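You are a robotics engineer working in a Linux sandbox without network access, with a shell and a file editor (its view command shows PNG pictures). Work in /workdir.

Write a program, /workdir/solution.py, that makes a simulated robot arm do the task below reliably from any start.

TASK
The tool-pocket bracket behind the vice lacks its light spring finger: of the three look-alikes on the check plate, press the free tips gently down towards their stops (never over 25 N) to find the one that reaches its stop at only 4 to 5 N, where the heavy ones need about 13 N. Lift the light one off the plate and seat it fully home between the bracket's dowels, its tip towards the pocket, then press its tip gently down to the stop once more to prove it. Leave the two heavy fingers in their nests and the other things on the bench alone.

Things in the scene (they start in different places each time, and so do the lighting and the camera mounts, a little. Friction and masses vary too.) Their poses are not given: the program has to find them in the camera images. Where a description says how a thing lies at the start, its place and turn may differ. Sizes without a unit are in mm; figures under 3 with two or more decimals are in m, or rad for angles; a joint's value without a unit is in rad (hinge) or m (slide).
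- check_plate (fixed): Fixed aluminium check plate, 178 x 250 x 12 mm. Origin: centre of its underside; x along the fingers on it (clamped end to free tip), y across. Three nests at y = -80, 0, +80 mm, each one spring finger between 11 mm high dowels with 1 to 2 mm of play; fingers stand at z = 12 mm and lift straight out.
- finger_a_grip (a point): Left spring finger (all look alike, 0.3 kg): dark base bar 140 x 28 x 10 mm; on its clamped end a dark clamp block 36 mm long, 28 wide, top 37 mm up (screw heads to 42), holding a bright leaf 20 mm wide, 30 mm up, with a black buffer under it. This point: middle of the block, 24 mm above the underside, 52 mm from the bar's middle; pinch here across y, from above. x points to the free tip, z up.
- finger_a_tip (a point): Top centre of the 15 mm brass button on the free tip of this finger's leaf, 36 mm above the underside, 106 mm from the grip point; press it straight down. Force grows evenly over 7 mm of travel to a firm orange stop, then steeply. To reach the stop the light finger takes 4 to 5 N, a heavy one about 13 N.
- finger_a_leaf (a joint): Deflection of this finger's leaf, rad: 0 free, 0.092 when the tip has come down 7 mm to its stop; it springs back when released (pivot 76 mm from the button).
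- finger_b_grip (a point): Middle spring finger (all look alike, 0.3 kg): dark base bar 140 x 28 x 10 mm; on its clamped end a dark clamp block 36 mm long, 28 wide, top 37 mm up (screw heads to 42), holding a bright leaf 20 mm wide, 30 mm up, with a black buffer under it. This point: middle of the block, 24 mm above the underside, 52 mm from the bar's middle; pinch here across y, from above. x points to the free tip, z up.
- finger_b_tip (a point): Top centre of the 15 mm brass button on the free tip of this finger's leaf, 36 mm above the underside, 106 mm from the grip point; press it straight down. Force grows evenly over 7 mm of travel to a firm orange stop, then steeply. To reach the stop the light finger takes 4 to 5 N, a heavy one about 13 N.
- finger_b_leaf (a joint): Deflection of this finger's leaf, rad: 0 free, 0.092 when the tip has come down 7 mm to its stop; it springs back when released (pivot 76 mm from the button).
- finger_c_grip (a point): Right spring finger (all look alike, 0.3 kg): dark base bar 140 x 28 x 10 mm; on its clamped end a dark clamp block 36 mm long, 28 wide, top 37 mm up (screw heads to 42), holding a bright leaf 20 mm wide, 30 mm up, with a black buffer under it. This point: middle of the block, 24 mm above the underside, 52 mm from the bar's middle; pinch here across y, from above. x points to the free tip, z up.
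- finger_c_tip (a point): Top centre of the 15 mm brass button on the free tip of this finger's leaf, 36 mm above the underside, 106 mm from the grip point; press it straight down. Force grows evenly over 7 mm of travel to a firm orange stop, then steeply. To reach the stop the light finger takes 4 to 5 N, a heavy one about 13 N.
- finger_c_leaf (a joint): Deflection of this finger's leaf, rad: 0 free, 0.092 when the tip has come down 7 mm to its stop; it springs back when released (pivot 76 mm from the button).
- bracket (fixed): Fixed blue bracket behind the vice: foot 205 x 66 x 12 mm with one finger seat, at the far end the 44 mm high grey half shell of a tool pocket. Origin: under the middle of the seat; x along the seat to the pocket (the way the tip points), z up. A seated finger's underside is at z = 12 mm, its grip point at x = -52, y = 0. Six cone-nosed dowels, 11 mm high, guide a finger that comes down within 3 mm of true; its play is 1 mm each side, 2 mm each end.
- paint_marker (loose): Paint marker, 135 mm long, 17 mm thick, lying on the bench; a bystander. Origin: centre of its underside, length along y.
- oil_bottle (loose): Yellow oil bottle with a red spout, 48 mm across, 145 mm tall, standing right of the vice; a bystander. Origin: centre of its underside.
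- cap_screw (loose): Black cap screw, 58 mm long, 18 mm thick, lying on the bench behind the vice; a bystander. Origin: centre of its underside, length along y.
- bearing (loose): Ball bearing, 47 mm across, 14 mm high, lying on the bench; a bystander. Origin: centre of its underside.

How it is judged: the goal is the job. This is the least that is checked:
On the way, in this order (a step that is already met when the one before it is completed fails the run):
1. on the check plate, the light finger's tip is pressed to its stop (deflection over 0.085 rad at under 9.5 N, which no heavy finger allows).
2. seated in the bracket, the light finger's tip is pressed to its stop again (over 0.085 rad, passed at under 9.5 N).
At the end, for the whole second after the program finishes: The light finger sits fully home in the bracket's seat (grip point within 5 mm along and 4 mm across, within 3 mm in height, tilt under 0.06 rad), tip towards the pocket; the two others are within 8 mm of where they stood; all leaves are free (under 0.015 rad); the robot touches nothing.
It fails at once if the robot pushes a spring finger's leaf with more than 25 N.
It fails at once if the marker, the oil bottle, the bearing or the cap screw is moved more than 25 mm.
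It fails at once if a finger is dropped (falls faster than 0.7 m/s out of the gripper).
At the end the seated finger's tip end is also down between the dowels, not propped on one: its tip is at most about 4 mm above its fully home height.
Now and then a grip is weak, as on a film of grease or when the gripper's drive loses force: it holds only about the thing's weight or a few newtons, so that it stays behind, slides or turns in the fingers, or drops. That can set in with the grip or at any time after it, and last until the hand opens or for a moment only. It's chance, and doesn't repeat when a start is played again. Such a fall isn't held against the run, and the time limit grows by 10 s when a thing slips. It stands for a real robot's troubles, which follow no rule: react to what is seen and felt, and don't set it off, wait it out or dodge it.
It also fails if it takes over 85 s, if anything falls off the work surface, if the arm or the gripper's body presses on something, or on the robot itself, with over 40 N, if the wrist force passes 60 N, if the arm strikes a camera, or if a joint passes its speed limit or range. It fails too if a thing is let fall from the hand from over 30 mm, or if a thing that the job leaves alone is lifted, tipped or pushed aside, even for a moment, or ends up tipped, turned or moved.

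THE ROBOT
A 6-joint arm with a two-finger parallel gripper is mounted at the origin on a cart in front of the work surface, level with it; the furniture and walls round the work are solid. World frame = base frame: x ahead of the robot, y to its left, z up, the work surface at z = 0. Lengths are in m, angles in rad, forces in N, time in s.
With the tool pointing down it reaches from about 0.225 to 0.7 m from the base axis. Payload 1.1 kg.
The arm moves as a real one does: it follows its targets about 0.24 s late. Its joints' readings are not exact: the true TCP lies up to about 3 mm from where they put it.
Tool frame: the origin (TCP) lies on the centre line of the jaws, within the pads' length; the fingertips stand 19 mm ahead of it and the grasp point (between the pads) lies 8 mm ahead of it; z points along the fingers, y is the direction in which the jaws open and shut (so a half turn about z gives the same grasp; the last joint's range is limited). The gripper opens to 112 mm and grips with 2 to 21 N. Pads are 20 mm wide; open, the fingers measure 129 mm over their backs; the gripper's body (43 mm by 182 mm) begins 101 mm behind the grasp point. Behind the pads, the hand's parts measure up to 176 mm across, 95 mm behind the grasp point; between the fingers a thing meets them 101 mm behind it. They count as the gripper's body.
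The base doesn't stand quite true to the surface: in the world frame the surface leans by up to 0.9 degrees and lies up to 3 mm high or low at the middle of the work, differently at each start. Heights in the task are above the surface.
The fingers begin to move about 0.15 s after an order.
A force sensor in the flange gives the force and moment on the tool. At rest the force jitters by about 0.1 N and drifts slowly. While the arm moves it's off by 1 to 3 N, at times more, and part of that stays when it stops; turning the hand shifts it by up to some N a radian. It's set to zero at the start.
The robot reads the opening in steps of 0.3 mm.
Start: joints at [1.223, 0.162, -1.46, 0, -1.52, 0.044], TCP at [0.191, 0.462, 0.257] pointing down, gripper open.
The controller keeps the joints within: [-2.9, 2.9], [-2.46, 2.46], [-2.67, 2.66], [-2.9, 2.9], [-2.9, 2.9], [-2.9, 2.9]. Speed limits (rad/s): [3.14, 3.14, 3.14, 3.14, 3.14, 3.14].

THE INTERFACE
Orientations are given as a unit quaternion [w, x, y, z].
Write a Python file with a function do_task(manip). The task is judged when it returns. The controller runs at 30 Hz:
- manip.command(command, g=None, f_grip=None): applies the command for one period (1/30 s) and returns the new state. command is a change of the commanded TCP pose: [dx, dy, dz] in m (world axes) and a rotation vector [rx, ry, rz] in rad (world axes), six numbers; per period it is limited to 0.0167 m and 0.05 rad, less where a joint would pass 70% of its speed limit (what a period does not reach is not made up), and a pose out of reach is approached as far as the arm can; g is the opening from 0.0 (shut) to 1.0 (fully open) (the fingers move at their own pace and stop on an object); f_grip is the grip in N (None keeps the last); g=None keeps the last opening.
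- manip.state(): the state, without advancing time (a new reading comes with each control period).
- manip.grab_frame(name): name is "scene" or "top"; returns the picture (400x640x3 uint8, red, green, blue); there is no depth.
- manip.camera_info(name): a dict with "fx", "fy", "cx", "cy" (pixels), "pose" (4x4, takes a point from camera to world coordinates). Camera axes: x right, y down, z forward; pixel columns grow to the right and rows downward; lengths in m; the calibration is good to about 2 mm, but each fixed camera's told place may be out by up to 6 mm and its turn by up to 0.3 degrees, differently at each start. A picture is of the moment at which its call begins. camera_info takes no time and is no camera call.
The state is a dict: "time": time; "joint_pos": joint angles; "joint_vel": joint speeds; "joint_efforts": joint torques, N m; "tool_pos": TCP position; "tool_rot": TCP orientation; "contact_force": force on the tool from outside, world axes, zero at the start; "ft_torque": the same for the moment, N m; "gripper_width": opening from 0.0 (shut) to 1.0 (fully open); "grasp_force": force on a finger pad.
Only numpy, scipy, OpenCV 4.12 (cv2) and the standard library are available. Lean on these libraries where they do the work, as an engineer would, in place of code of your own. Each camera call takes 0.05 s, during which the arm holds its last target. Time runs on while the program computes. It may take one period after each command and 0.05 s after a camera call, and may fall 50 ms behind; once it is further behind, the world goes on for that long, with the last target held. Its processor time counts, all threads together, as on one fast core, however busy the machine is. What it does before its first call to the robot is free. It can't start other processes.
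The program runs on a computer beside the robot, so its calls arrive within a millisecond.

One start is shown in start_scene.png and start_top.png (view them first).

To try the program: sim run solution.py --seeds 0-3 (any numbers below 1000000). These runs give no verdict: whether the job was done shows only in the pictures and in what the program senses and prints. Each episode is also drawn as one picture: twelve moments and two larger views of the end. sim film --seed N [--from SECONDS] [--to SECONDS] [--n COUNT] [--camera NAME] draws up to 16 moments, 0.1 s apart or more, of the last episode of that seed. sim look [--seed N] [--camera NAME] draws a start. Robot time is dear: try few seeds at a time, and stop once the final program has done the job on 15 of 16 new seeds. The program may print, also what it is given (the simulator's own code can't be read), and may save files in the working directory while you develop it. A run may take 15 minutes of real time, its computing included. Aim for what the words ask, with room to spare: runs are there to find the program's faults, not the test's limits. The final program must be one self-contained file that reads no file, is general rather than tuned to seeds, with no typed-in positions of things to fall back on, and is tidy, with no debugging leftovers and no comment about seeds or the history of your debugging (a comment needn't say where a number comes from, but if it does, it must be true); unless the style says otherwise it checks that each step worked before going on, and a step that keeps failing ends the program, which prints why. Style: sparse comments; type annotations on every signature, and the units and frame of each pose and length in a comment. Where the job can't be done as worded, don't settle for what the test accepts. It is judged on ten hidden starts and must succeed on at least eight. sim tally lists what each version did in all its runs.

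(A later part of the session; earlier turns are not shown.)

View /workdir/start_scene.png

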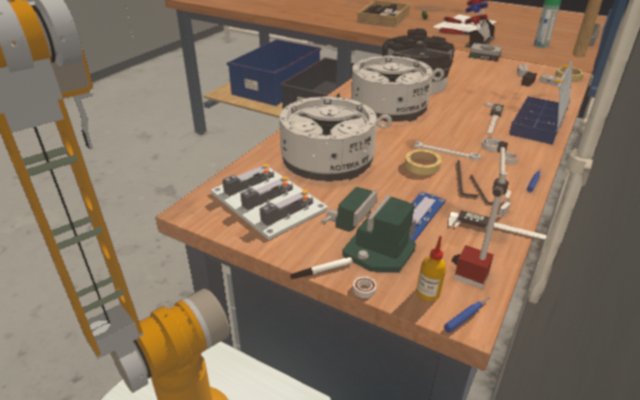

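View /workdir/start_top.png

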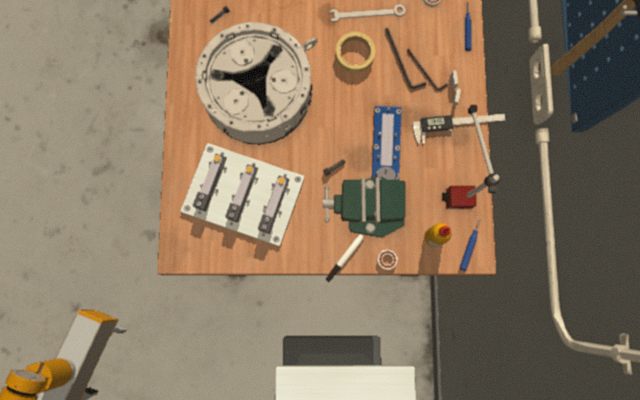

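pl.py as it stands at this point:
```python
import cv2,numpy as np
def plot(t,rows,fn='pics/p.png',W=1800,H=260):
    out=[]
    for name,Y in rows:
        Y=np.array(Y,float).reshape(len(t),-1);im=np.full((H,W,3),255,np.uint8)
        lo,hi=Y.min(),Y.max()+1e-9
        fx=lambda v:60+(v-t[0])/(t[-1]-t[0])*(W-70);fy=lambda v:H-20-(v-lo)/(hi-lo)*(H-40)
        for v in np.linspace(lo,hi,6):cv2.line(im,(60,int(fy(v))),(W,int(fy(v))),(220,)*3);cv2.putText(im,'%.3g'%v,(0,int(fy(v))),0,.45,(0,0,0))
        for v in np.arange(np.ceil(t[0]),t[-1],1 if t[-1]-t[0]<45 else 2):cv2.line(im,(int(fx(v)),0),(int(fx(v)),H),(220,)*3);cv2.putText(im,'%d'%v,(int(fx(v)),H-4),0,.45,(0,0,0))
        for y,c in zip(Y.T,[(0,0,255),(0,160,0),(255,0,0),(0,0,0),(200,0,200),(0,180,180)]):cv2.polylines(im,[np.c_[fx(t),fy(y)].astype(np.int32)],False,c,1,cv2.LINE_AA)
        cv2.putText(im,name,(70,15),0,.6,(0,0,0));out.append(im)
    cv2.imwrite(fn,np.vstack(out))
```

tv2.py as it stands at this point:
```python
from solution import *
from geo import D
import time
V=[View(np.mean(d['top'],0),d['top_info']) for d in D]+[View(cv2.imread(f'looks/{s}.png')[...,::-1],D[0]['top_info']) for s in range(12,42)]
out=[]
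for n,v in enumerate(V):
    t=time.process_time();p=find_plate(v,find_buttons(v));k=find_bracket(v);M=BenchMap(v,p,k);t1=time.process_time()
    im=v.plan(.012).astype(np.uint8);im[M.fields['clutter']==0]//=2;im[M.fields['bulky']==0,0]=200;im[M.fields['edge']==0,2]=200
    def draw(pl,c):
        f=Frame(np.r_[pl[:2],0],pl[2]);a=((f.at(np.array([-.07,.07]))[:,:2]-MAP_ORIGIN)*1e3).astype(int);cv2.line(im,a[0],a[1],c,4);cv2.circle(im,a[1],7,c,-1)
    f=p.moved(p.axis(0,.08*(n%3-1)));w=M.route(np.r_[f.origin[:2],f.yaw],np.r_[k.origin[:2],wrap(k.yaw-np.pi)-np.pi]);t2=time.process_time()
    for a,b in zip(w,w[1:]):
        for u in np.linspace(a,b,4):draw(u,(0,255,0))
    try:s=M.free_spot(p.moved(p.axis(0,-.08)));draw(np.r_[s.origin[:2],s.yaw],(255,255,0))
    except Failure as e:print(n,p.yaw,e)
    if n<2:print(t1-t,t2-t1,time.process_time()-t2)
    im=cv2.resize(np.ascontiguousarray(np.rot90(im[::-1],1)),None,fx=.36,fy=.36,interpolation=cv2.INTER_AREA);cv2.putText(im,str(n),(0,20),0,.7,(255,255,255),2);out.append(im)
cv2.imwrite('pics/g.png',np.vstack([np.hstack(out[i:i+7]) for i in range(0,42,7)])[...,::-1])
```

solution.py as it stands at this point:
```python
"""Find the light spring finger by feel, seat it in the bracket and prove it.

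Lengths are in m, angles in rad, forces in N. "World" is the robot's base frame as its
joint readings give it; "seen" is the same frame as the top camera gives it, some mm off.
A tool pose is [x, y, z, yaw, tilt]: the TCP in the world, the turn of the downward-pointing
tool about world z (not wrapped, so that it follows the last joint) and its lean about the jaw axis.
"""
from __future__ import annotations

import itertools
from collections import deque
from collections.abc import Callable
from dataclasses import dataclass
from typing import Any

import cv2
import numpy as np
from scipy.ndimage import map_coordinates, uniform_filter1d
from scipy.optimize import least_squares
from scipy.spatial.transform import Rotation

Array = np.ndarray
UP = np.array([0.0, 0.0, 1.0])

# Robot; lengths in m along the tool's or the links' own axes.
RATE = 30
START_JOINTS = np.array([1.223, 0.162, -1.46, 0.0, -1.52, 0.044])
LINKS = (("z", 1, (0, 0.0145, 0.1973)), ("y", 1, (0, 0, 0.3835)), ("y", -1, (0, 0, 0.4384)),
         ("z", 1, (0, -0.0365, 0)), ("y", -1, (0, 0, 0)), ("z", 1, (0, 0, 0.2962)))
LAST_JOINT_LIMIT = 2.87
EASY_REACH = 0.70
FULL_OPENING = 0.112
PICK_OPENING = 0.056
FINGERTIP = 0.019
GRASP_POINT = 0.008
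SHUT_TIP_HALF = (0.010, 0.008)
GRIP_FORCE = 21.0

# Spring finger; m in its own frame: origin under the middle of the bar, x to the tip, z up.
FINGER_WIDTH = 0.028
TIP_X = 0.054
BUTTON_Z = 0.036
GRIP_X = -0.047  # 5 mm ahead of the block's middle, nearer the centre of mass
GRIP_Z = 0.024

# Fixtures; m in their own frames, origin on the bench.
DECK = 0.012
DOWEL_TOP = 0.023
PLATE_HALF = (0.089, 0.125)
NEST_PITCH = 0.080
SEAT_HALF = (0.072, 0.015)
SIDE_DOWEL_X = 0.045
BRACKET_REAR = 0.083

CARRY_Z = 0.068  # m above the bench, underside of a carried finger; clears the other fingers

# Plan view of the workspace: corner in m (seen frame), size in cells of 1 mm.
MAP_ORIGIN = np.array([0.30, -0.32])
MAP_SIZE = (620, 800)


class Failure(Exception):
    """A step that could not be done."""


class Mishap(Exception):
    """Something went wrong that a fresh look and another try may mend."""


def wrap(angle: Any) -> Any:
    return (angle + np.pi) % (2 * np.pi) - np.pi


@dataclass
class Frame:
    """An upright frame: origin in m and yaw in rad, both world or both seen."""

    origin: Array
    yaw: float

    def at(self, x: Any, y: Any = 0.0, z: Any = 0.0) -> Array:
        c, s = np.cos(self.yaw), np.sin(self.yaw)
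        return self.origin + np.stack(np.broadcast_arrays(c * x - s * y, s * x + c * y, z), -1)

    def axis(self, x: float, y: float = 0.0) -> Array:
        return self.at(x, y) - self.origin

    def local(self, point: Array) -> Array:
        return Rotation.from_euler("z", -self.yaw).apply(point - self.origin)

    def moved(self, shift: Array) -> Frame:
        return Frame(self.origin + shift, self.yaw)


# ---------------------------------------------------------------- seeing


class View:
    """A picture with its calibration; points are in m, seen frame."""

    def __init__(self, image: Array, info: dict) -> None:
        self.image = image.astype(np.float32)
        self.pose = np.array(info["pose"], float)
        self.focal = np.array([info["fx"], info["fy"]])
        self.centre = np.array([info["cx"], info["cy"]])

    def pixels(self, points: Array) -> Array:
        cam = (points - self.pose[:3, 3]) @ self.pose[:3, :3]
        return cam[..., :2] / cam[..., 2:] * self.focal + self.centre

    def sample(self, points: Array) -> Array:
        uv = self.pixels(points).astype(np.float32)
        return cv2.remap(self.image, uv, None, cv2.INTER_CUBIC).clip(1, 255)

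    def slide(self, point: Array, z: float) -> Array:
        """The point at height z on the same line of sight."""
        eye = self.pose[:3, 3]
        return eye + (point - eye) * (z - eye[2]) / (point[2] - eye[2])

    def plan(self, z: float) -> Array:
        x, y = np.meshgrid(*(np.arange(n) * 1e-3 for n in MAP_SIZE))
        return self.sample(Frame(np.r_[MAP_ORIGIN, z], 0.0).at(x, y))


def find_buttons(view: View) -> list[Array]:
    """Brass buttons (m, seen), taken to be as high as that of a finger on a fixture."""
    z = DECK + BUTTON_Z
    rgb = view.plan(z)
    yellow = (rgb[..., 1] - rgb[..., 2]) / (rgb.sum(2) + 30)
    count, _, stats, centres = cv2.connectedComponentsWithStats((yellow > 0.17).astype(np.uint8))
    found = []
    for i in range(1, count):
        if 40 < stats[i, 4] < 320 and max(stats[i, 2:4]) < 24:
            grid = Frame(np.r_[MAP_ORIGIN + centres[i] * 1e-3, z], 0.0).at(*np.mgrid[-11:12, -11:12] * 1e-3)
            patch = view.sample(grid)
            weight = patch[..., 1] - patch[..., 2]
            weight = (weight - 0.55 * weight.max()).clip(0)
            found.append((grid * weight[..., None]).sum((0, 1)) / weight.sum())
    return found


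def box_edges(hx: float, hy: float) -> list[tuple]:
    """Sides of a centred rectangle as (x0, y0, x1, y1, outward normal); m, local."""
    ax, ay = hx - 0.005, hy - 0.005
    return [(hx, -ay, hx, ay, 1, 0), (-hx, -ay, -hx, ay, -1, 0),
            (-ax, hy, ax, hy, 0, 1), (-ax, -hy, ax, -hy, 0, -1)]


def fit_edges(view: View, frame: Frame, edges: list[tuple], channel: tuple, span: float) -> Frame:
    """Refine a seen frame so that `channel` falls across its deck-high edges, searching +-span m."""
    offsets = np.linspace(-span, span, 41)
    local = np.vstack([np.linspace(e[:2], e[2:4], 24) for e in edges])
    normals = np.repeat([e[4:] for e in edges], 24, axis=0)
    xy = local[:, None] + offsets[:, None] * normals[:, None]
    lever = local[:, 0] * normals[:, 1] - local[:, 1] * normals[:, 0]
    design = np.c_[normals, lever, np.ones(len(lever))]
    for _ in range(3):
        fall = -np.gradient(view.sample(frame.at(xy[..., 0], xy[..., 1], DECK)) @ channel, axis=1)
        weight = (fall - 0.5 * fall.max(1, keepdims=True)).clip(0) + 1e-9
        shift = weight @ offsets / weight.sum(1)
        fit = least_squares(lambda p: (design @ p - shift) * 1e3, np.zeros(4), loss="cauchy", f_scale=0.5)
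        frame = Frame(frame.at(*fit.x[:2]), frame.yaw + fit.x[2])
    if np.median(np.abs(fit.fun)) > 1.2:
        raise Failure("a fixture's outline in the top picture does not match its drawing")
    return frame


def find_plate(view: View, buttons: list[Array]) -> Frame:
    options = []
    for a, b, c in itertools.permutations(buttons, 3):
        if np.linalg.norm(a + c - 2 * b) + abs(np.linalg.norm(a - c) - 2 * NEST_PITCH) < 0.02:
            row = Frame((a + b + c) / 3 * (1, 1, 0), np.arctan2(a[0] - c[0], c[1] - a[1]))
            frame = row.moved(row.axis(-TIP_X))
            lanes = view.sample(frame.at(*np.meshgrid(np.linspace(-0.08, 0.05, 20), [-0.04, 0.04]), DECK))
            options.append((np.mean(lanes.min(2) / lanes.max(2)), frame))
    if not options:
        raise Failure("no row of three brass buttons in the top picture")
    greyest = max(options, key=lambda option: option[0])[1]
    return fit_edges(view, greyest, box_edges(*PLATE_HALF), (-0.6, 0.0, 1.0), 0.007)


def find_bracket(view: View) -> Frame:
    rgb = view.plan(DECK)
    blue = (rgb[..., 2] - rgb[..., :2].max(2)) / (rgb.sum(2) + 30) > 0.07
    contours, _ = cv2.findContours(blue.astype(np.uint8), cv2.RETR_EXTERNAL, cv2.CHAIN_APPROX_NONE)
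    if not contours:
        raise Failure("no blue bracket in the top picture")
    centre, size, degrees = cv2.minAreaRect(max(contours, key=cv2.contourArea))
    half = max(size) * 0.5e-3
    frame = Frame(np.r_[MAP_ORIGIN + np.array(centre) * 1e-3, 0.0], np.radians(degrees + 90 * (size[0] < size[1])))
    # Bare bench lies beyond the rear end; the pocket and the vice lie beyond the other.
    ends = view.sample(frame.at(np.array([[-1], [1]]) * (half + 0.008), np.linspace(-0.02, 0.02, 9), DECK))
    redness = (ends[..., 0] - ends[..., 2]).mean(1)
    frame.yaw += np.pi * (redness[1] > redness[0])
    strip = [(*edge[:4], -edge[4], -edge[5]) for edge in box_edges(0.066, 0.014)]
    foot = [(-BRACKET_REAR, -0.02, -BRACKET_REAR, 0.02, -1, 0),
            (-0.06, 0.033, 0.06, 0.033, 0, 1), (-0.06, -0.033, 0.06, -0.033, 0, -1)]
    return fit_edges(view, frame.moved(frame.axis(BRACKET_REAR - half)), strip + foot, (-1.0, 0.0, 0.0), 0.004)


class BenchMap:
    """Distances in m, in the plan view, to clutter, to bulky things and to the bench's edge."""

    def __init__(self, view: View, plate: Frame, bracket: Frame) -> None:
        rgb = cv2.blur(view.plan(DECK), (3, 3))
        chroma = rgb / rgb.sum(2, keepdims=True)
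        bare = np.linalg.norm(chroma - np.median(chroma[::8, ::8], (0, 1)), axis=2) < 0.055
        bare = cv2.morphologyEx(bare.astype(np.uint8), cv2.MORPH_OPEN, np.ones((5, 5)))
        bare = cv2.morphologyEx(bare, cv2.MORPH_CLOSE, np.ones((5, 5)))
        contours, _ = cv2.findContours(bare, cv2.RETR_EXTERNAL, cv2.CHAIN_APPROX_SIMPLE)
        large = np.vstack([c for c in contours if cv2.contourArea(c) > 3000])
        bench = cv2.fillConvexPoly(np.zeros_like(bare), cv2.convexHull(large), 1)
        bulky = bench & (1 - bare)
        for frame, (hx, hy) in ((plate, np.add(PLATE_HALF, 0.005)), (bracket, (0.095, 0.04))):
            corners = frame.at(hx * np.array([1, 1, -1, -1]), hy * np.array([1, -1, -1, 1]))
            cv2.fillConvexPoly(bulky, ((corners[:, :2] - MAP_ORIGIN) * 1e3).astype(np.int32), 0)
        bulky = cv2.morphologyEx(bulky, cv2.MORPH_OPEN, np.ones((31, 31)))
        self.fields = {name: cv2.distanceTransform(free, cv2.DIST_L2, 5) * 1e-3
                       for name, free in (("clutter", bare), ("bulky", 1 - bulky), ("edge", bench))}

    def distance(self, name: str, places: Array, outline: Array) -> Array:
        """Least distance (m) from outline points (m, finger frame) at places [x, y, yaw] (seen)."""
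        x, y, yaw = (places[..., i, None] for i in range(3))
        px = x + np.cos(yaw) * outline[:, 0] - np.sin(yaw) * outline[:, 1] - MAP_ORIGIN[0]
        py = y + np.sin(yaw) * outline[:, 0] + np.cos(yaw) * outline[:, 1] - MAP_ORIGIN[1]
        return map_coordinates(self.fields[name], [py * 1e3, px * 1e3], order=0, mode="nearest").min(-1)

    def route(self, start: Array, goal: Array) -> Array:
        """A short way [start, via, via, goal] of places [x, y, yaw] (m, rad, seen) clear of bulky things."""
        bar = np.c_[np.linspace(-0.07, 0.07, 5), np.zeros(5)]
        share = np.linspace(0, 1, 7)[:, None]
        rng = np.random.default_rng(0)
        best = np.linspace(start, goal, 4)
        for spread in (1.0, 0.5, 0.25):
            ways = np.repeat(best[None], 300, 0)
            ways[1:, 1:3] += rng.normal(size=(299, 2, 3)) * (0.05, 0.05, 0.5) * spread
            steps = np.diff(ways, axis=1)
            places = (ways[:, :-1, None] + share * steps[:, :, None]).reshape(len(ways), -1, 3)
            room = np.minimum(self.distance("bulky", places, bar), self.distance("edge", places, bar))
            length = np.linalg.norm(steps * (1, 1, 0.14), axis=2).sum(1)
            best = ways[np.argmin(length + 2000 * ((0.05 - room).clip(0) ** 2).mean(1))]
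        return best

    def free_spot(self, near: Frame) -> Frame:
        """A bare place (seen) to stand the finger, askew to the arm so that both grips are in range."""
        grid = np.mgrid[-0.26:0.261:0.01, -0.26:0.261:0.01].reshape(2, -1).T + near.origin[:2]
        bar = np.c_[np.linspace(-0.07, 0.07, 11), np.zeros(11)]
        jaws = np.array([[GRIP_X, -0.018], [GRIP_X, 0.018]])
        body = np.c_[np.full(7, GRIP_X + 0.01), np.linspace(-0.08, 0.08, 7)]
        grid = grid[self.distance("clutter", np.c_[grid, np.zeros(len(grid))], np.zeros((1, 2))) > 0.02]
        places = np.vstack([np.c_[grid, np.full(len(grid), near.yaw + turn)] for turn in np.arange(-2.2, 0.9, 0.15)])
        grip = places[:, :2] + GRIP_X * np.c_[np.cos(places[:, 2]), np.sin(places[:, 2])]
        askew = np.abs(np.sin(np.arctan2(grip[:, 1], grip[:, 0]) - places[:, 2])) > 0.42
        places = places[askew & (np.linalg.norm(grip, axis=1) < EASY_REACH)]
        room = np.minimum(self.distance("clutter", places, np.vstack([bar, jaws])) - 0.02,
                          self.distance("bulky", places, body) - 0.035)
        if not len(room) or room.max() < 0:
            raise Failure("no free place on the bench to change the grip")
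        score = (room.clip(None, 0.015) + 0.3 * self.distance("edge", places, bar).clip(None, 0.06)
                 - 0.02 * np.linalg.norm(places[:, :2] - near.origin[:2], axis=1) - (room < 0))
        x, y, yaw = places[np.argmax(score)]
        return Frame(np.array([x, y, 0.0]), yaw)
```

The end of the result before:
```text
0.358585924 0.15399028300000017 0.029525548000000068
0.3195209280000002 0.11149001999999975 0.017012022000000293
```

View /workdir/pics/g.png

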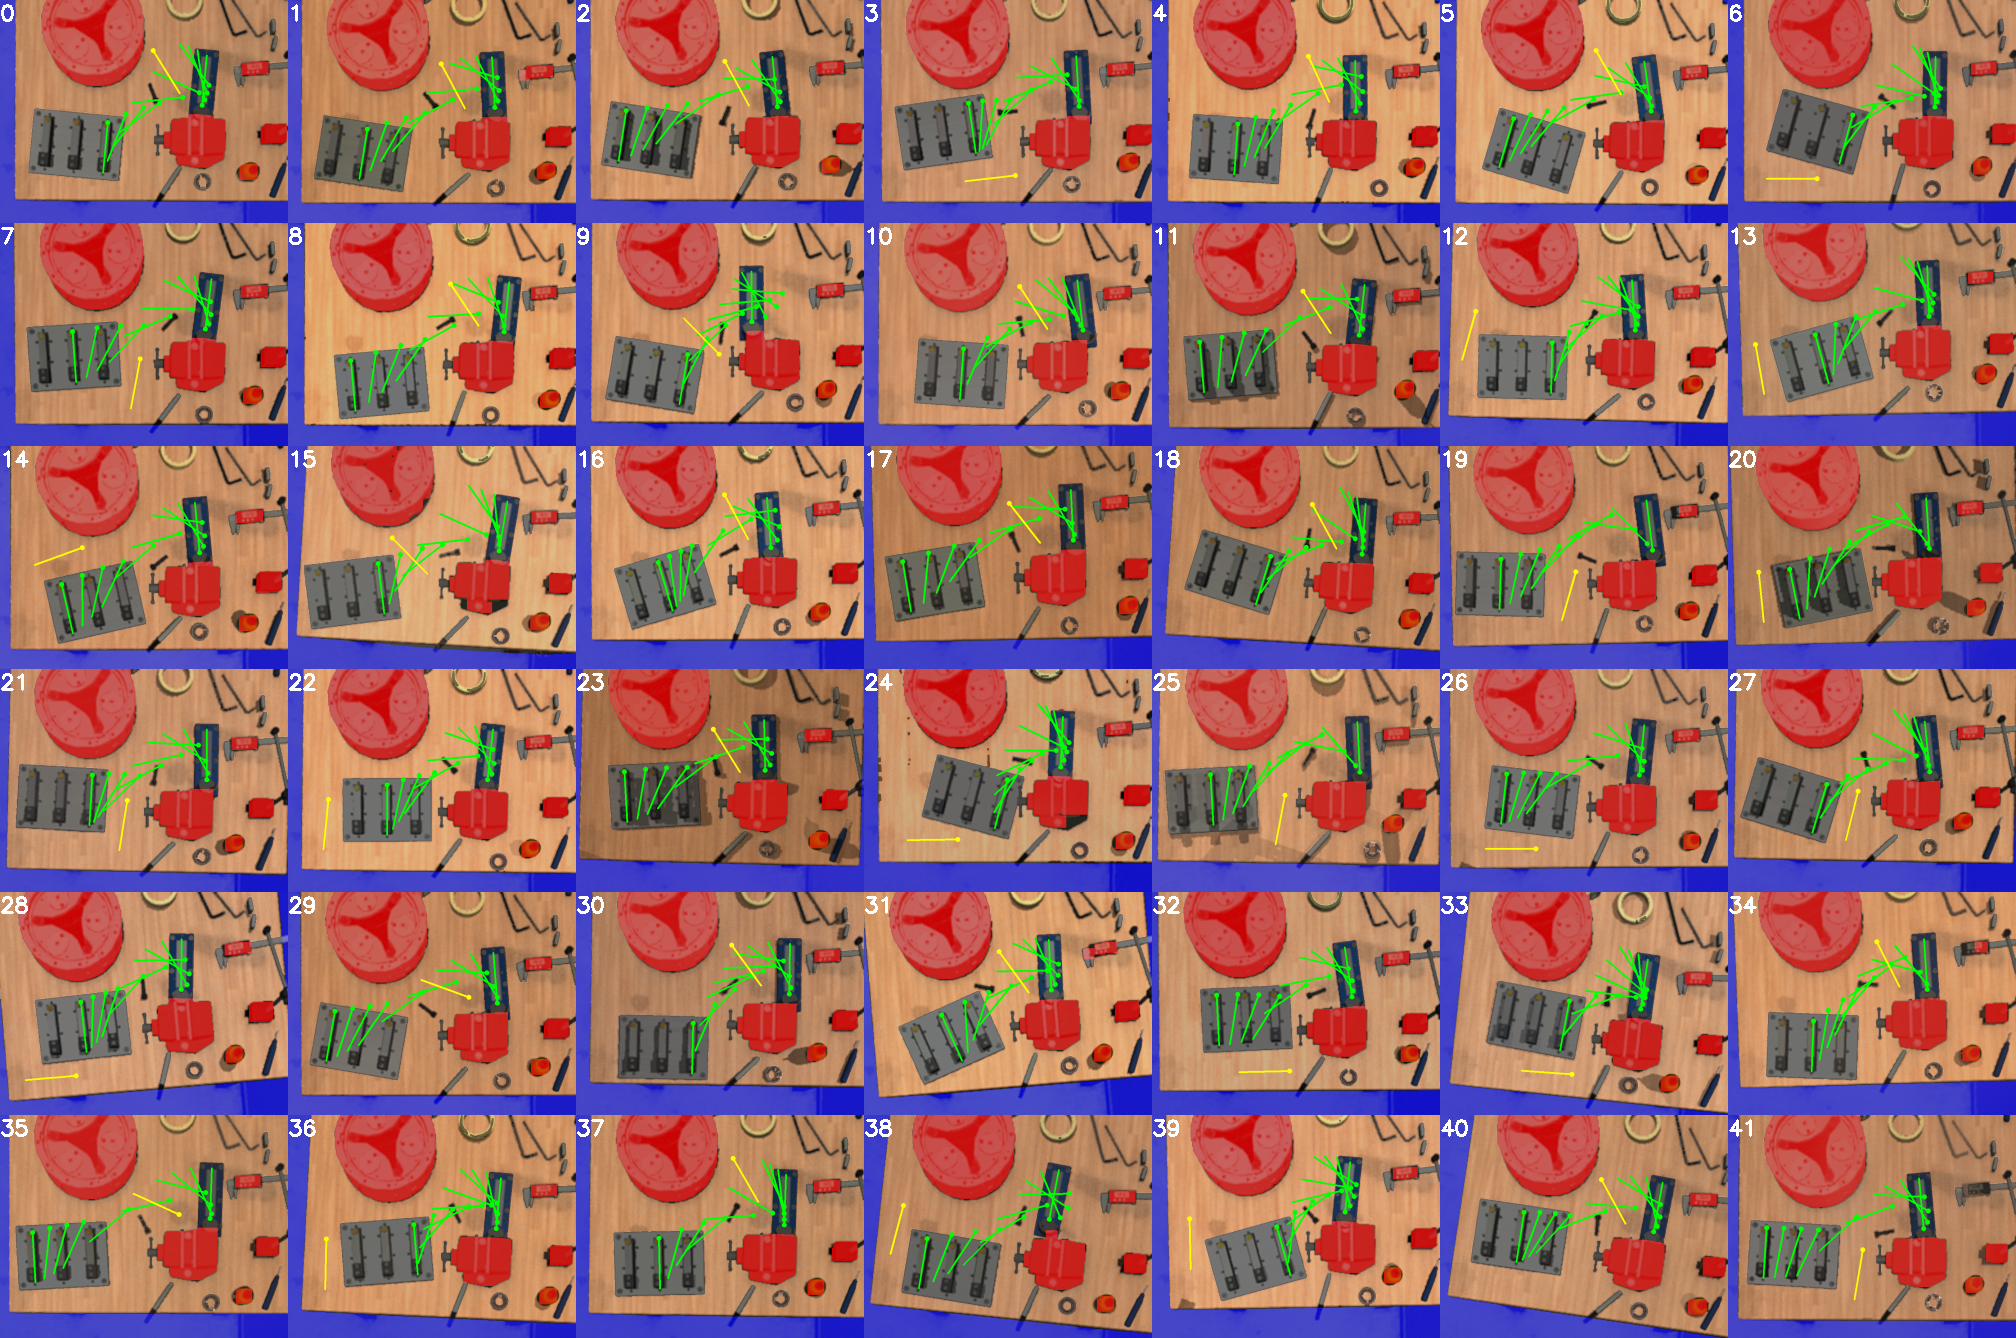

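```bash
cd /workdir; python3 - <<'E'
s=open('solution.py').read()
s=s.replace("""        bulky = cv2.morphologyEx(bulky, cv2.MORPH_OPEN, np.ones((31, 31)))
""","""        bulky &= cv2.dilate(cv2.erode(bulky, np.ones((31, 31))), np.ones((101, 101)))
""")
s+='''

def find_finger(view: View, button: Array, support: float) -> tuple[Frame, float]:
    """The upright finger (seen) under a button, standing at height `support` (m), and how well it matches."""
    tip = view.slide(button, support + BUTTON_Z) - UP * BUTTON_Z
    leaf = np.meshgrid(np.linspace(-0.08, -0.015, 10), np.linspace(-0.007, 0.007, 5))
    block = np.meshgrid(np.linspace(-0.121, -0.091, 10), [-0.012, -0.009, 0.009, 0.012])
    yaws = np.arange(-np.pi, np.pi, 0.015)
    bright = view.sample(np.array([Frame(tip, yaw).at(*leaf, 0.031).reshape(-1, 3) for yaw in yaws]))
    dark = view.sample(np.array([Frame(tip, yaw).at(*block, 0.037).reshape(-1, 3) for yaw in yaws]))
    score = (bright.min(2).mean(1) - dark.max(2).mean(1)) / bright.max(2).mean(1)
    frame = Frame(tip, yaws[np.argmax(score)])
    return frame.moved(frame.axis(-TIP_X)), score.max()


# ---------------------------------------------------------------- moving


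def forward(joints: Array) -> tuple[Array, Rotation]:
    """TCP position (m, world) and orientation."""
    position, turn = np.zeros(3), Rotation.identity()
    for angle, (axis, sign, link) in zip(joints, LINKS):
        turn = turn * Rotation.from_euler(axis, sign * angle)
        position = position + turn.apply(link)
    return position, turn * Rotation.from_euler("z", np.pi)


def orientation(pose: Array) -> Rotation:
    return Rotation.from_euler("ZYX", [pose[3], pose[4], np.pi])


def in_range(pose: Array) -> bool:
    """Whether the arm can take this tool pose (world) within the last joint's range."""
    target = orientation(pose).inv()

    def error(joints: Array) -> Array:
        position, turn = forward(joints)
        return np.r_[position - pose[:3], (turn * target).as_rotvec()]

    bearing = np.arctan2(pose[1], pose[0])
    fit = least_squares(error, [bearing, 0.6, -1.3, 0.0, -1.3, bearing - pose[3]], method="lm", xtol=1e-4)
    return fit.cost < 1e-7 and abs(fit.x[5]) < LAST_JOINT_LIMIT


class Arm:
    """Keeps the commanded tool pose (world) and watches for knocks and for a lost grip."""

    def __init__(self, manip: Any) -> None:
        self.manip = manip
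        position, turn = forward(START_JOINTS)
        self.pose = np.r_[position, turn.as_euler("ZYX")[:2]]
        self.opening = FULL_OPENING
        self.held_width: float | None = None
        self.state = manip.state()
        self.forces = deque([np.array(self.state["contact_force"])], maxlen=12)

    @property
    def position(self) -> Array:
        return np.array(self.state["tool_pos"])

    @property
    def width(self) -> float:
        return self.state["gripper_width"] * FULL_OPENING

    def force(self, readings: int = 2) -> Array:
        return np.mean(list(self.forces)[-readings:], 0)

    def aim(self, point: Array) -> Array:
        """The tool pose at this point (m, world) with the present orientation."""
        return np.r_[point, self.pose[3:]]

    def step(self, pose: Array) -> None:
        turn = (orientation(pose) * orientation(self.pose).inv()).as_rotvec()
        self.state = self.manip.command(np.r_[pose[:3] - self.pose[:3], turn],
                                        g=self.opening / FULL_OPENING, f_grip=GRIP_FORCE)
        self.pose = pose
        self.forces.append(np.array(self.state["contact_force"]))
        if self.held_width is not None and self.width < self.held_width - 0.004:
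            self.held_width = None
            raise Mishap("the finger slipped out of the jaws")

    def wait(self, seconds: float) -> None:
        for _ in range(round(seconds * RATE)):
            self.step(self.pose)

    def settle(self, tolerance: float = 0.0015, patience: float = 1.2) -> None:
        for _ in range(round(patience * RATE)):
            before = self.position
            self.step(self.pose)
            if max(np.linalg.norm(self.position - self.pose[:3]), 4 * np.linalg.norm(self.position - before)) < tolerance:
                return

    def halt(self, back: Array) -> None:
        """Stop where the tool really is, and give way by `back` (m, world)."""
        goal = self.position + back
        for _ in range(8):
            gap = goal - self.pose[:3]
            self.step(self.aim(self.pose[:3] + gap * min(1.0, 0.008 / (np.linalg.norm(gap) + 1e-9))))
            if np.linalg.norm(gap) < 0.008:
                return

    def travel(self, *poses: Array, speed: float = 0.25, spin: float = 1.35, ease: int = 7, knock: float = 9.0) -> None:
        """Move through tool poses with rounded corners at `speed` m/s and `spin` rad/s."""
        way = np.array([self.pose, *poses])
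        legs = np.diff(way, axis=0)
        seconds = np.maximum(np.linalg.norm(legs[:, :3], axis=1) / speed, np.linalg.norm(legs[:, 3:], axis=1) / spin)
        knots = np.r_[0, np.cumsum(seconds * RATE + 1e-6)]
        ticks = np.arange(1 - ease // 2, knots[-1] + ease // 2 + 1)
        track = np.column_stack([np.interp(ticks, knots, column) for column in way.T])
        for pose in uniform_filter1d(track, ease, axis=0, mode="nearest"):
            self.step(pose)
            jump = self.force() - self.forces[0]
            if np.linalg.norm(jump) > knock and np.linalg.norm(self.force()) > np.linalg.norm(self.forces[0]):
                self.halt(jump / np.linalg.norm(jump) * 0.003)
                raise Mishap("the hand met something in its way")

    def push(self, direction: Array, speed: float, reach: float, limit: float) -> Array:
        """Creep along a unit direction (world) until `limit` N or `reach` m; rows of [x, y, z, force]."""
        zero, start, trace = self.force(4), self.pose[:3], []
        for distance in np.arange(speed / RATE, reach, speed / RATE):
            self.step(self.aim(start + direction * distance))
            trace.append(np.r_[self.position, (zero - self.force(1)) @ direction])
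            if len(trace) > 1 and min(trace[-1][3], trace[-2][3]) > limit:
                break
        return np.array(trace)

    def touch(self, direction: Array, speed: float, reach: float) -> Array:
        """TCP position (m, world) at which the fingertips meet something along a direction."""
        self.settle(0.002)
        trace = self.push(direction, speed, reach, 2.0)
        self.halt(-0.002 * direction)
        if trace[-1, 3] < 2.0:
            raise Failure("felt nothing where the camera showed a fixture")
        return trace[-2, :3]

    def set_jaws(self, opening: float, speed: float) -> None:
        """Take the jaws to an opening (m) at `speed` m/s."""
        start = self.width
        for self.opening in np.linspace(start, opening, int(abs(opening - start) / speed * RATE) + 2):
            self.step(self.pose)

    def look(self, name: str = "top", frames: int = 2) -> View:
        return View(np.mean([self.manip.grab_frame(name) for _ in range(frames)], 0), self.manip.camera_info(name))


# ---------------------------------------------------------------- the job


@dataclass
class Grip:
    """How the hand holds the finger: tool yaw less finger yaw, and the tool's tilt (rad)."""

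    turn: float
    tilt: float

    def pose(self, finger: Frame, lift: float = 0.0) -> Array:
        """Tool pose (world) for a finger frame (world) raised by `lift` m."""
        pose = np.r_[finger.at(GRIP_X, 0.0, GRIP_Z + lift), finger.yaw + self.turn, self.tilt]
        pose[:3] -= orientation(pose).apply([0.0, 0.0, GRASP_POINT])
        return pose


class Job:
    def __init__(self, manip: Any) -> None:
        self.arm = Arm(manip)
        view = self.arm.look(frames=3)
        self.buttons = find_buttons(view)
        self.seen_plate = find_plate(view, self.buttons)
        self.seen_bracket = find_bracket(view)
        self.seen_bracket.yaw = wrap(self.seen_bracket.yaw - np.pi) - np.pi
        self.bench = BenchMap(view, self.seen_plate, self.seen_bracket)
        self.plate, self.bracket = self.seen_plate, self.seen_bracket

    def camera_error(self, point: Array) -> Array:
        """World less seen position (m) near a point, blended from the two touched fixtures."""
        line = self.seen_bracket.origin - self.seen_plate.origin
        share = np.clip((point - self.seen_plate.origin) @ line / (line @ line), 0, 1)
        return ((1 - share) * (self.plate.origin - self.seen_plate.origin)
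                + share * (self.bracket.origin - self.seen_bracket.origin))

    def to_world(self, seen: Frame) -> Frame:
        return seen.moved(self.camera_error(seen.origin))

    def to_place(self, frame: Frame) -> Array:
        return np.r_[(frame.origin - self.camera_error(frame.origin))[:2], frame.yaw]

    def touch_plate(self) -> None:
        """Correct the plate's frame by touching its top, its rear edge and its left edge."""
        arm, plate = self.arm, self.plate
        lane, deck = NEST_PITCH / 2, DECK + FINGERTIP
        arm.opening = 0.0
        arm.travel(np.r_[plate.at(-0.072, lane, 0.11), plate.yaw, 0.0], speed=0.3)
        arm.travel(arm.aim(plate.at(-0.072, lane, deck + 0.013)), speed=0.15)
        plate = plate.moved(UP * (arm.touch(-UP, 0.02, 0.035)[2] - deck))
        rear, left = -PLATE_HALF[0] - SHUT_TIP_HALF[0], PLATE_HALF[1] + SHUT_TIP_HALF[1]
        low = deck - 0.006
        arm.travel(*(arm.aim(plate.at(x, lane, z)) for x, z in
                     ((-0.075, deck + 0.008), (rear - 0.018, deck + 0.008), (rear - 0.018, low))), speed=0.12)
        plate = plate.moved(plate.axis(plate.local(arm.touch(plate.axis(1), 0.02, 0.045))[0] - rear))
        arm.travel(*(arm.aim(plate.at(x, y, z)) for x, y, z in
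                     ((rear - 0.012, lane, low + 0.004), (rear - 0.012, left + 0.022, low + 0.004),
                      (-0.06, left + 0.018, low))), speed=0.2)
        self.plate = plate.moved(plate.axis(0, plate.local(arm.touch(plate.axis(0, -1), 0.02, 0.045))[1] - left))
        arm.travel(arm.aim(arm.pose[:3] + plate.axis(0, 0.004) + UP * 0.065), speed=0.2)

    def touch_bracket(self) -> None:
        """Correct the bracket's frame by touching its seat, a side dowel and the front dowel."""
        arm = self.arm
        bracket = self.seen_bracket.moved(self.plate.origin - self.seen_plate.origin)
        deck = DECK + FINGERTIP
        over = np.r_[bracket.at(SIDE_DOWEL_X, 0.0, 0.17), bracket.yaw + np.pi, 0.0]
        arm.travel(np.r_[arm.pose[:2], 0.17, arm.pose[3:]], over, np.r_[over[:2], 0.1, over[3:]], speed=0.3)
        arm.travel(arm.aim(bracket.at(SIDE_DOWEL_X, 0.0, deck + 0.013)), speed=0.12)
        bracket = bracket.moved(UP * (arm.touch(-UP, 0.018, 0.035)[2] - bracket.origin[2] - deck))
        side, front = SEAT_HALF[1] - SHUT_TIP_HALF[1], SEAT_HALF[0] - SHUT_TIP_HALF[0] + 0.0006
        arm.travel(arm.aim(bracket.at(SIDE_DOWEL_X, 0.0, deck + 0.0025)))
        bracket = bracket.moved(bracket.axis(0, bracket.local(arm.touch(bracket.axis(0, 1), 0.012, 0.025))[1] - side))
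        arm.travel(arm.aim(bracket.at(front - 0.008, 0.0, deck + 0.0025)), speed=0.05)
        bracket = bracket.moved(bracket.axis(bracket.local(arm.touch(bracket.axis(1), 0.012, 0.025))[0] - front))
        if np.linalg.norm((bracket.origin - self.seen_bracket.origin) - (self.plate.origin - self.seen_plate.origin)) > 0.013:
            raise Failure("the bracket is not felt where it is seen")
        self.bracket = bracket
        arm.travel(arm.aim(bracket.at(SIDE_DOWEL_X, 0.0, 0.06)), speed=0.12)

    def press(self, finger: Frame) -> tuple[bool, float]:
        """Press a finger's (world) tip: whether it is the light one at its stop, and how much too high it stood (m)."""
        arm, rest = self.arm, finger.at(TIP_X, 0.0, BUTTON_Z + FINGERTIP)
        arm.opening = 0.0
        arm.travel(arm.aim(rest + UP * 0.018), arm.aim(rest + UP * 0.006), speed=0.18)
        arm.settle(0.002)
        trace = arm.push(-UP, 0.011, 0.028, 7.5)
        arm.travel(arm.aim(rest + UP * 0.018), speed=0.1)
        depth, force = rest[2] - trace[:, 2], trace[:, 3]
        bending = (force > 1.0) & (force < 3.8) & (np.arange(len(force)) > np.flatnonzero(np.r_[True, force[1:] < 0.6])[-1])
        if force[-1] < 7.5 or bending.sum() < 3:
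            raise Mishap("the tip did not answer like a spring")
        rate, offset = np.polyfit(depth[bending], force[bending], 1)
        start = -offset / rate
        stroke = depth.max() - start
        print(f"tip: {rate * 0.007:.1f} N at 7 mm, pressed {stroke * 1e3:.1f} mm to {force[-1]:.1f} N", start*1e3)
        return rate * 0.007 < 8.0 and stroke > 0.006, -start

    def find_light(self) -> Frame:
        """Press the tips in turn; the light finger's frame (world)."""
        for y in (NEST_PITCH, 0.0, -NEST_PITCH) * 2:
            finger = Frame(self.plate.at(0.0, y, DECK), self.plate.yaw)
            try:
                light, high = self.press(finger)
            except Mishap as mishap:
                print(mishap)
                continue
            if light:
                return finger.moved(UP * high / 2)
        raise Failure("none of the three fingers reached its stop at a low force")

    def pick(self, finger: Frame, grip: Grip) -> None:
        arm = self.arm
        arm.opening = PICK_OPENING
        over = grip.pose(finger, 0.05)
        far = np.linalg.norm(over[:2] - arm.pose[:2]) > 0.03
        cruise = 0.17 if far else 0.11
        arm.travel(np.r_[arm.pose[:2], cruise, arm.pose[3:]], speed=0.25)
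        arm.travel(np.r_[over[:2], cruise, over[3:]], over, speed=0.3)
        arm.settle(0.004)
        arm.travel(grip.pose(finger), speed=0.08, knock=6.0)
        arm.settle(0.001)
        arm.set_jaws(FINGER_WIDTH + 0.008, 0.1)
        arm.set_jaws(FINGER_WIDTH - 0.004, 0.04)
        arm.opening = 0.0
        arm.wait(0.3)
        if abs(arm.width - FINGER_WIDTH) > 0.003:
            raise Mishap(f"the jaws closed to {arm.width * 1e3:.0f} mm, not on the clamp block")
        arm.held_width = arm.width

    def carry(self, start: Frame, goal: Frame, grip: Grip) -> None:
        """Take the held finger from one frame (world) to just above another."""
        arm = self.arm
        way = self.bench.route(self.to_place(start), self.to_place(goal))
        frames = [self.to_world(Frame(np.array([x, y, CARRY_Z]), yaw)) for x, y, yaw in way]
        arm.travel(grip.pose(start, 0.018), speed=0.04)
        arm.travel(grip.pose(frames[0]), speed=0.12)
        arm.travel(*(grip.pose(frame) for frame in frames[1:]), speed=0.2, spin=1.1, ease=13)
        arm.travel(grip.pose(goal, 0.018), speed=0.1)

    def set_down(self, goal: Frame, grip: Grip) -> float:
        """Lower the held finger on to a frame (world) and let go; how far above it (m) it came to rest."""
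        arm = self.arm
        arm.settle(0.001)
        trace = arm.push(-UP, 0.016, 0.04, 6.0)
        high = trace[-1, 2] - grip.pose(goal)[2]
        print('seat',high*1e3,goal.local(trace[-1,:3])*1e3-goal.local(grip.pose(goal)[:3])*1e3,trace[-1,3])
        arm.halt(np.zeros(3))
        self.release()
        return high

    def release(self) -> None:
        arm = self.arm
        arm.held_width = None
        arm.set_jaws(FINGER_WIDTH + 0.006, 0.03)
        arm.opening = PICK_OPENING
        arm.wait(0.3)
        arm.travel(arm.aim(arm.pose[:3] + UP * 0.045), speed=0.15)

    def transfer(self, finger: Frame) -> None:
        seat = self.bracket.moved(UP * DECK)
        lean = np.arcsin(np.clip((np.linalg.norm(seat.at(GRIP_X)[:2]) - EASY_REACH) / LINKS[-1][2][2], 0, 0.25))
        grip = Grip(np.pi, -lean)
        if not in_range(grip.pose(finger)):
            spot = self.to_world(self.bench.free_spot(Frame(np.r_[self.to_place(finger)[:2], 0.0], finger.yaw)))
            plain = Grip(0.0, 0.0)
            self.pick(finger, plain)
            self.carry(finger, spot, plain)
            finger = spot.moved(UP * self.set_down(spot, plain))
        self.pick(finger, grip)
        self.carry(finger, seat, grip)
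        self.set_down(seat, grip)
        self.arm.opening = 0.0
        self.arm.travel(np.r_[seat.at(TIP_X, 0.0, 0.08), self.arm.pose[3], 0.0], speed=0.15)
        print(self.press(seat))

    def run(self) -> None:
        self.touch_plate()
        finger = self.find_light()
        self.touch_bracket()
        print(self.plate.origin-self.seen_plate.origin,self.bracket.origin-self.seen_bracket.origin,finger)
        try:
            self.transfer(finger)
        except Mishap as e:
            print(self.arm.state['time'],e)
            self.arm.wait(1)
        a=self.arm
        a.travel(np.r_[a.pose[:2],.2,a.pose[3:]],np.r_[.3,.1,.2,a.pose[3],0]);a.settle()
        v=a.look();a.look('scene')
        for b in find_buttons(v):
            f,s=find_finger(v,b,DECK);print(self.seen_bracket.local(f.origin)*1e3,wrap(f.yaw-self.seen_bracket.yaw),s)


def do_task(manip: Any) -> None:
    try:
        Job(manip).run()
    except (Failure, Mishap) as reason:
        print(f"Stopped: {reason}")
'''
open('solution.py','w').write(s)
E
cat > devtail.py <<'E'

import pickle as _pk, hashlib as _h
np.set_printoptions(precision=4,suppress=True,linewidth=170)
_do=do_task
class _M:
    def __init__(s,m):s.m=m;s.L=[];s.F=[]
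    def state(s):return s.m.state()
    def camera_info(s,n):return s.m.camera_info(n)
    def grab_frame(s,n):
        f=s.m.grab_frame(n);s.F.append((s.m.state()['time'],n,f));return f
    def command(s,c,g=None,f_grip=None):
        r=s.m.command(c,g=g,f_grip=f_grip);s.L.append(dict(r,c=c,g=g));return r
def _trace(name):
    f=getattr(Job,name)
    def w(self,*a,**k):
        _T.append('%s@%.1f'%(name,self.arm.state['time']));return f(self,*a,**k)
    setattr(Job,name,w)
_T=[]
for _n in ('touch_plate','touch_bracket','press','pick','carry','set_down','release','survey','rescue'):
    if hasattr(Job,_n):_trace(_n)
def do_task(m):
    M=_M(m);tag=_h.md5(np.array(m.camera_info('top')['pose']).tobytes()).hexdigest()[:4];print('log',tag)
    try:_do(M)
    finally:
        print(' '.join(_T));_pk.dump((M.L,M.F,m.camera_info('top'),m.camera_info('scene')),open(f'data/log_{tag}.pk','wb'))
E
cat > dev.sh <<'E'
cat solution.py devtail.py $2 > dev.py; sim run dev.py --seeds $1
E
cat > p3.py <<'E'
import pickle,numpy as np,sys;from pl import *
L=pickle.load(open(f'data/log_{sys.argv[1]}.pk','rb'))[0];cp=np.cumsum([s['c'][:3] for s in L],0)+[.1909,.4621,.2574]
for s,c in zip(L,cp):s['cp']=c
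L=[s for s in L if float(sys.argv[2])<s['time']<float(sys.argv[3])];G=lambda k:np.array([s[k] for s in L])
P=G('tool_pos');e=np.clip((P-np.roll(G('cp'),7,0))*1e3,-4,4)
plot(G('time'),[('F',G('contact_force')),('M',G('ft_torque')),('e',e),('w,gf',np.c_[G('gripper_width')*112,G('grasp_force')].clip(0,40)),('z',np.c_[P[:,2],G('cp')[:,2]].clip(0,.12))])
E
python3 tv2.py; bash dev.sh 2-3
```

```text
0.3126344379999999 0.08185998900000002 0.013093664999999977
0.24111613100000007 0.07274445799999985 0.013169071000000088
seed 2: ran (44.64 s, 0.29 s of it while the program computed)
  peaks (forces smoothed over 0.04 s; joint_speed as a share of its limit): {'wrist_N': 9.84, 'joint_speed': 0.37}
  printed:
    log 895e
    tip: 4.1 N at 7 mm, pressed 8.8 mm to 8.1 N -2.1471984404294555
    [-0.004  -0.0001  0.0013] [-0.0048 -0.002  -0.0025] Frame(origin=array([0.5391, 0.3507, 0.0144]), yaw=np.float64(-0.15452792969076834))
    seat 1.7969207994105243 [-1.8312  0.4644  1.7969] 7.084830990634255
    tip: 4.9 N at 7 mm, pressed 8.0 mm to 7.8 N -1.1053402229240665
    (np.True_, np.float64(0.0011053402229240666))
    [-0.4936 -0.0032 12.    ] 0.014980055759041822 0.4735893
    [ 146.2736 -280.1751   12.    ] 2.909980055759066 0.46811914
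    [ 394.8719 -329.7089   12.    ] -2.863205251420516 -0.06844077
    [ 126.0804 -357.1509   12.    ] 2.9249800557590664 0.48926967
    touch_plate@0.0 press@9.1 touch_bracket@12.7 pick@21.7 carry@27.9 set_down@33.3 release@35.5 press@37.4
seed 3: ran (38.68 s, 0.26 s of it while the program computed)
  peaks (forces smoothed over 0.04 s; joint_speed as a share of its limit): {'wrist_N': 8.51, 'joint_speed': 0.21}
  printed:
    log fefd
    tip: 12.2 N at 7 mm, pressed 4.3 mm to 7.6 N -1.9159193191864754
    tip: 11.7 N at 7 mm, pressed 4.4 mm to 8.0 N -1.9692302550300862
    tip: 4.6 N at 7 mm, pressed 8.6 mm to 7.8 N -3.1719947203965124
    [ 0.0024  0.0071 -0.0029] [-0.0009  0.004  -0.0022] Frame(origin=array([0.5667, 0.1863, 0.0107]), yaw=np.float64(0.14325206595493822))
    33.7833 the finger slipped out of the jaws
    [ 115.9953 -300.0933   12.    ] -3.0425058782095977 0.512362
    [ 412.4663 -289.9886   12.    ] -2.277505878209592 0.1480101
    [ 415.5822 -341.4794   12.    ] -2.7425058782095952 0.0027709762
    [ 120.5099 -378.3275   12.    ] -3.0425058782095977 0.53980297
    [ 129.0767 -455.9054   12.    ] -3.027505878209597 0.55379236
    touch_plate@0.0 press@9.7 press@13.0 press@15.9 touch_bracket@18.9 pick@27.6 carry@32.8
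seed 2 drawn, picture: /workdir/pics/film_17_2.png
seed 3 drawn, picture: /workdir/pics/film_17_3.png
2 run
```

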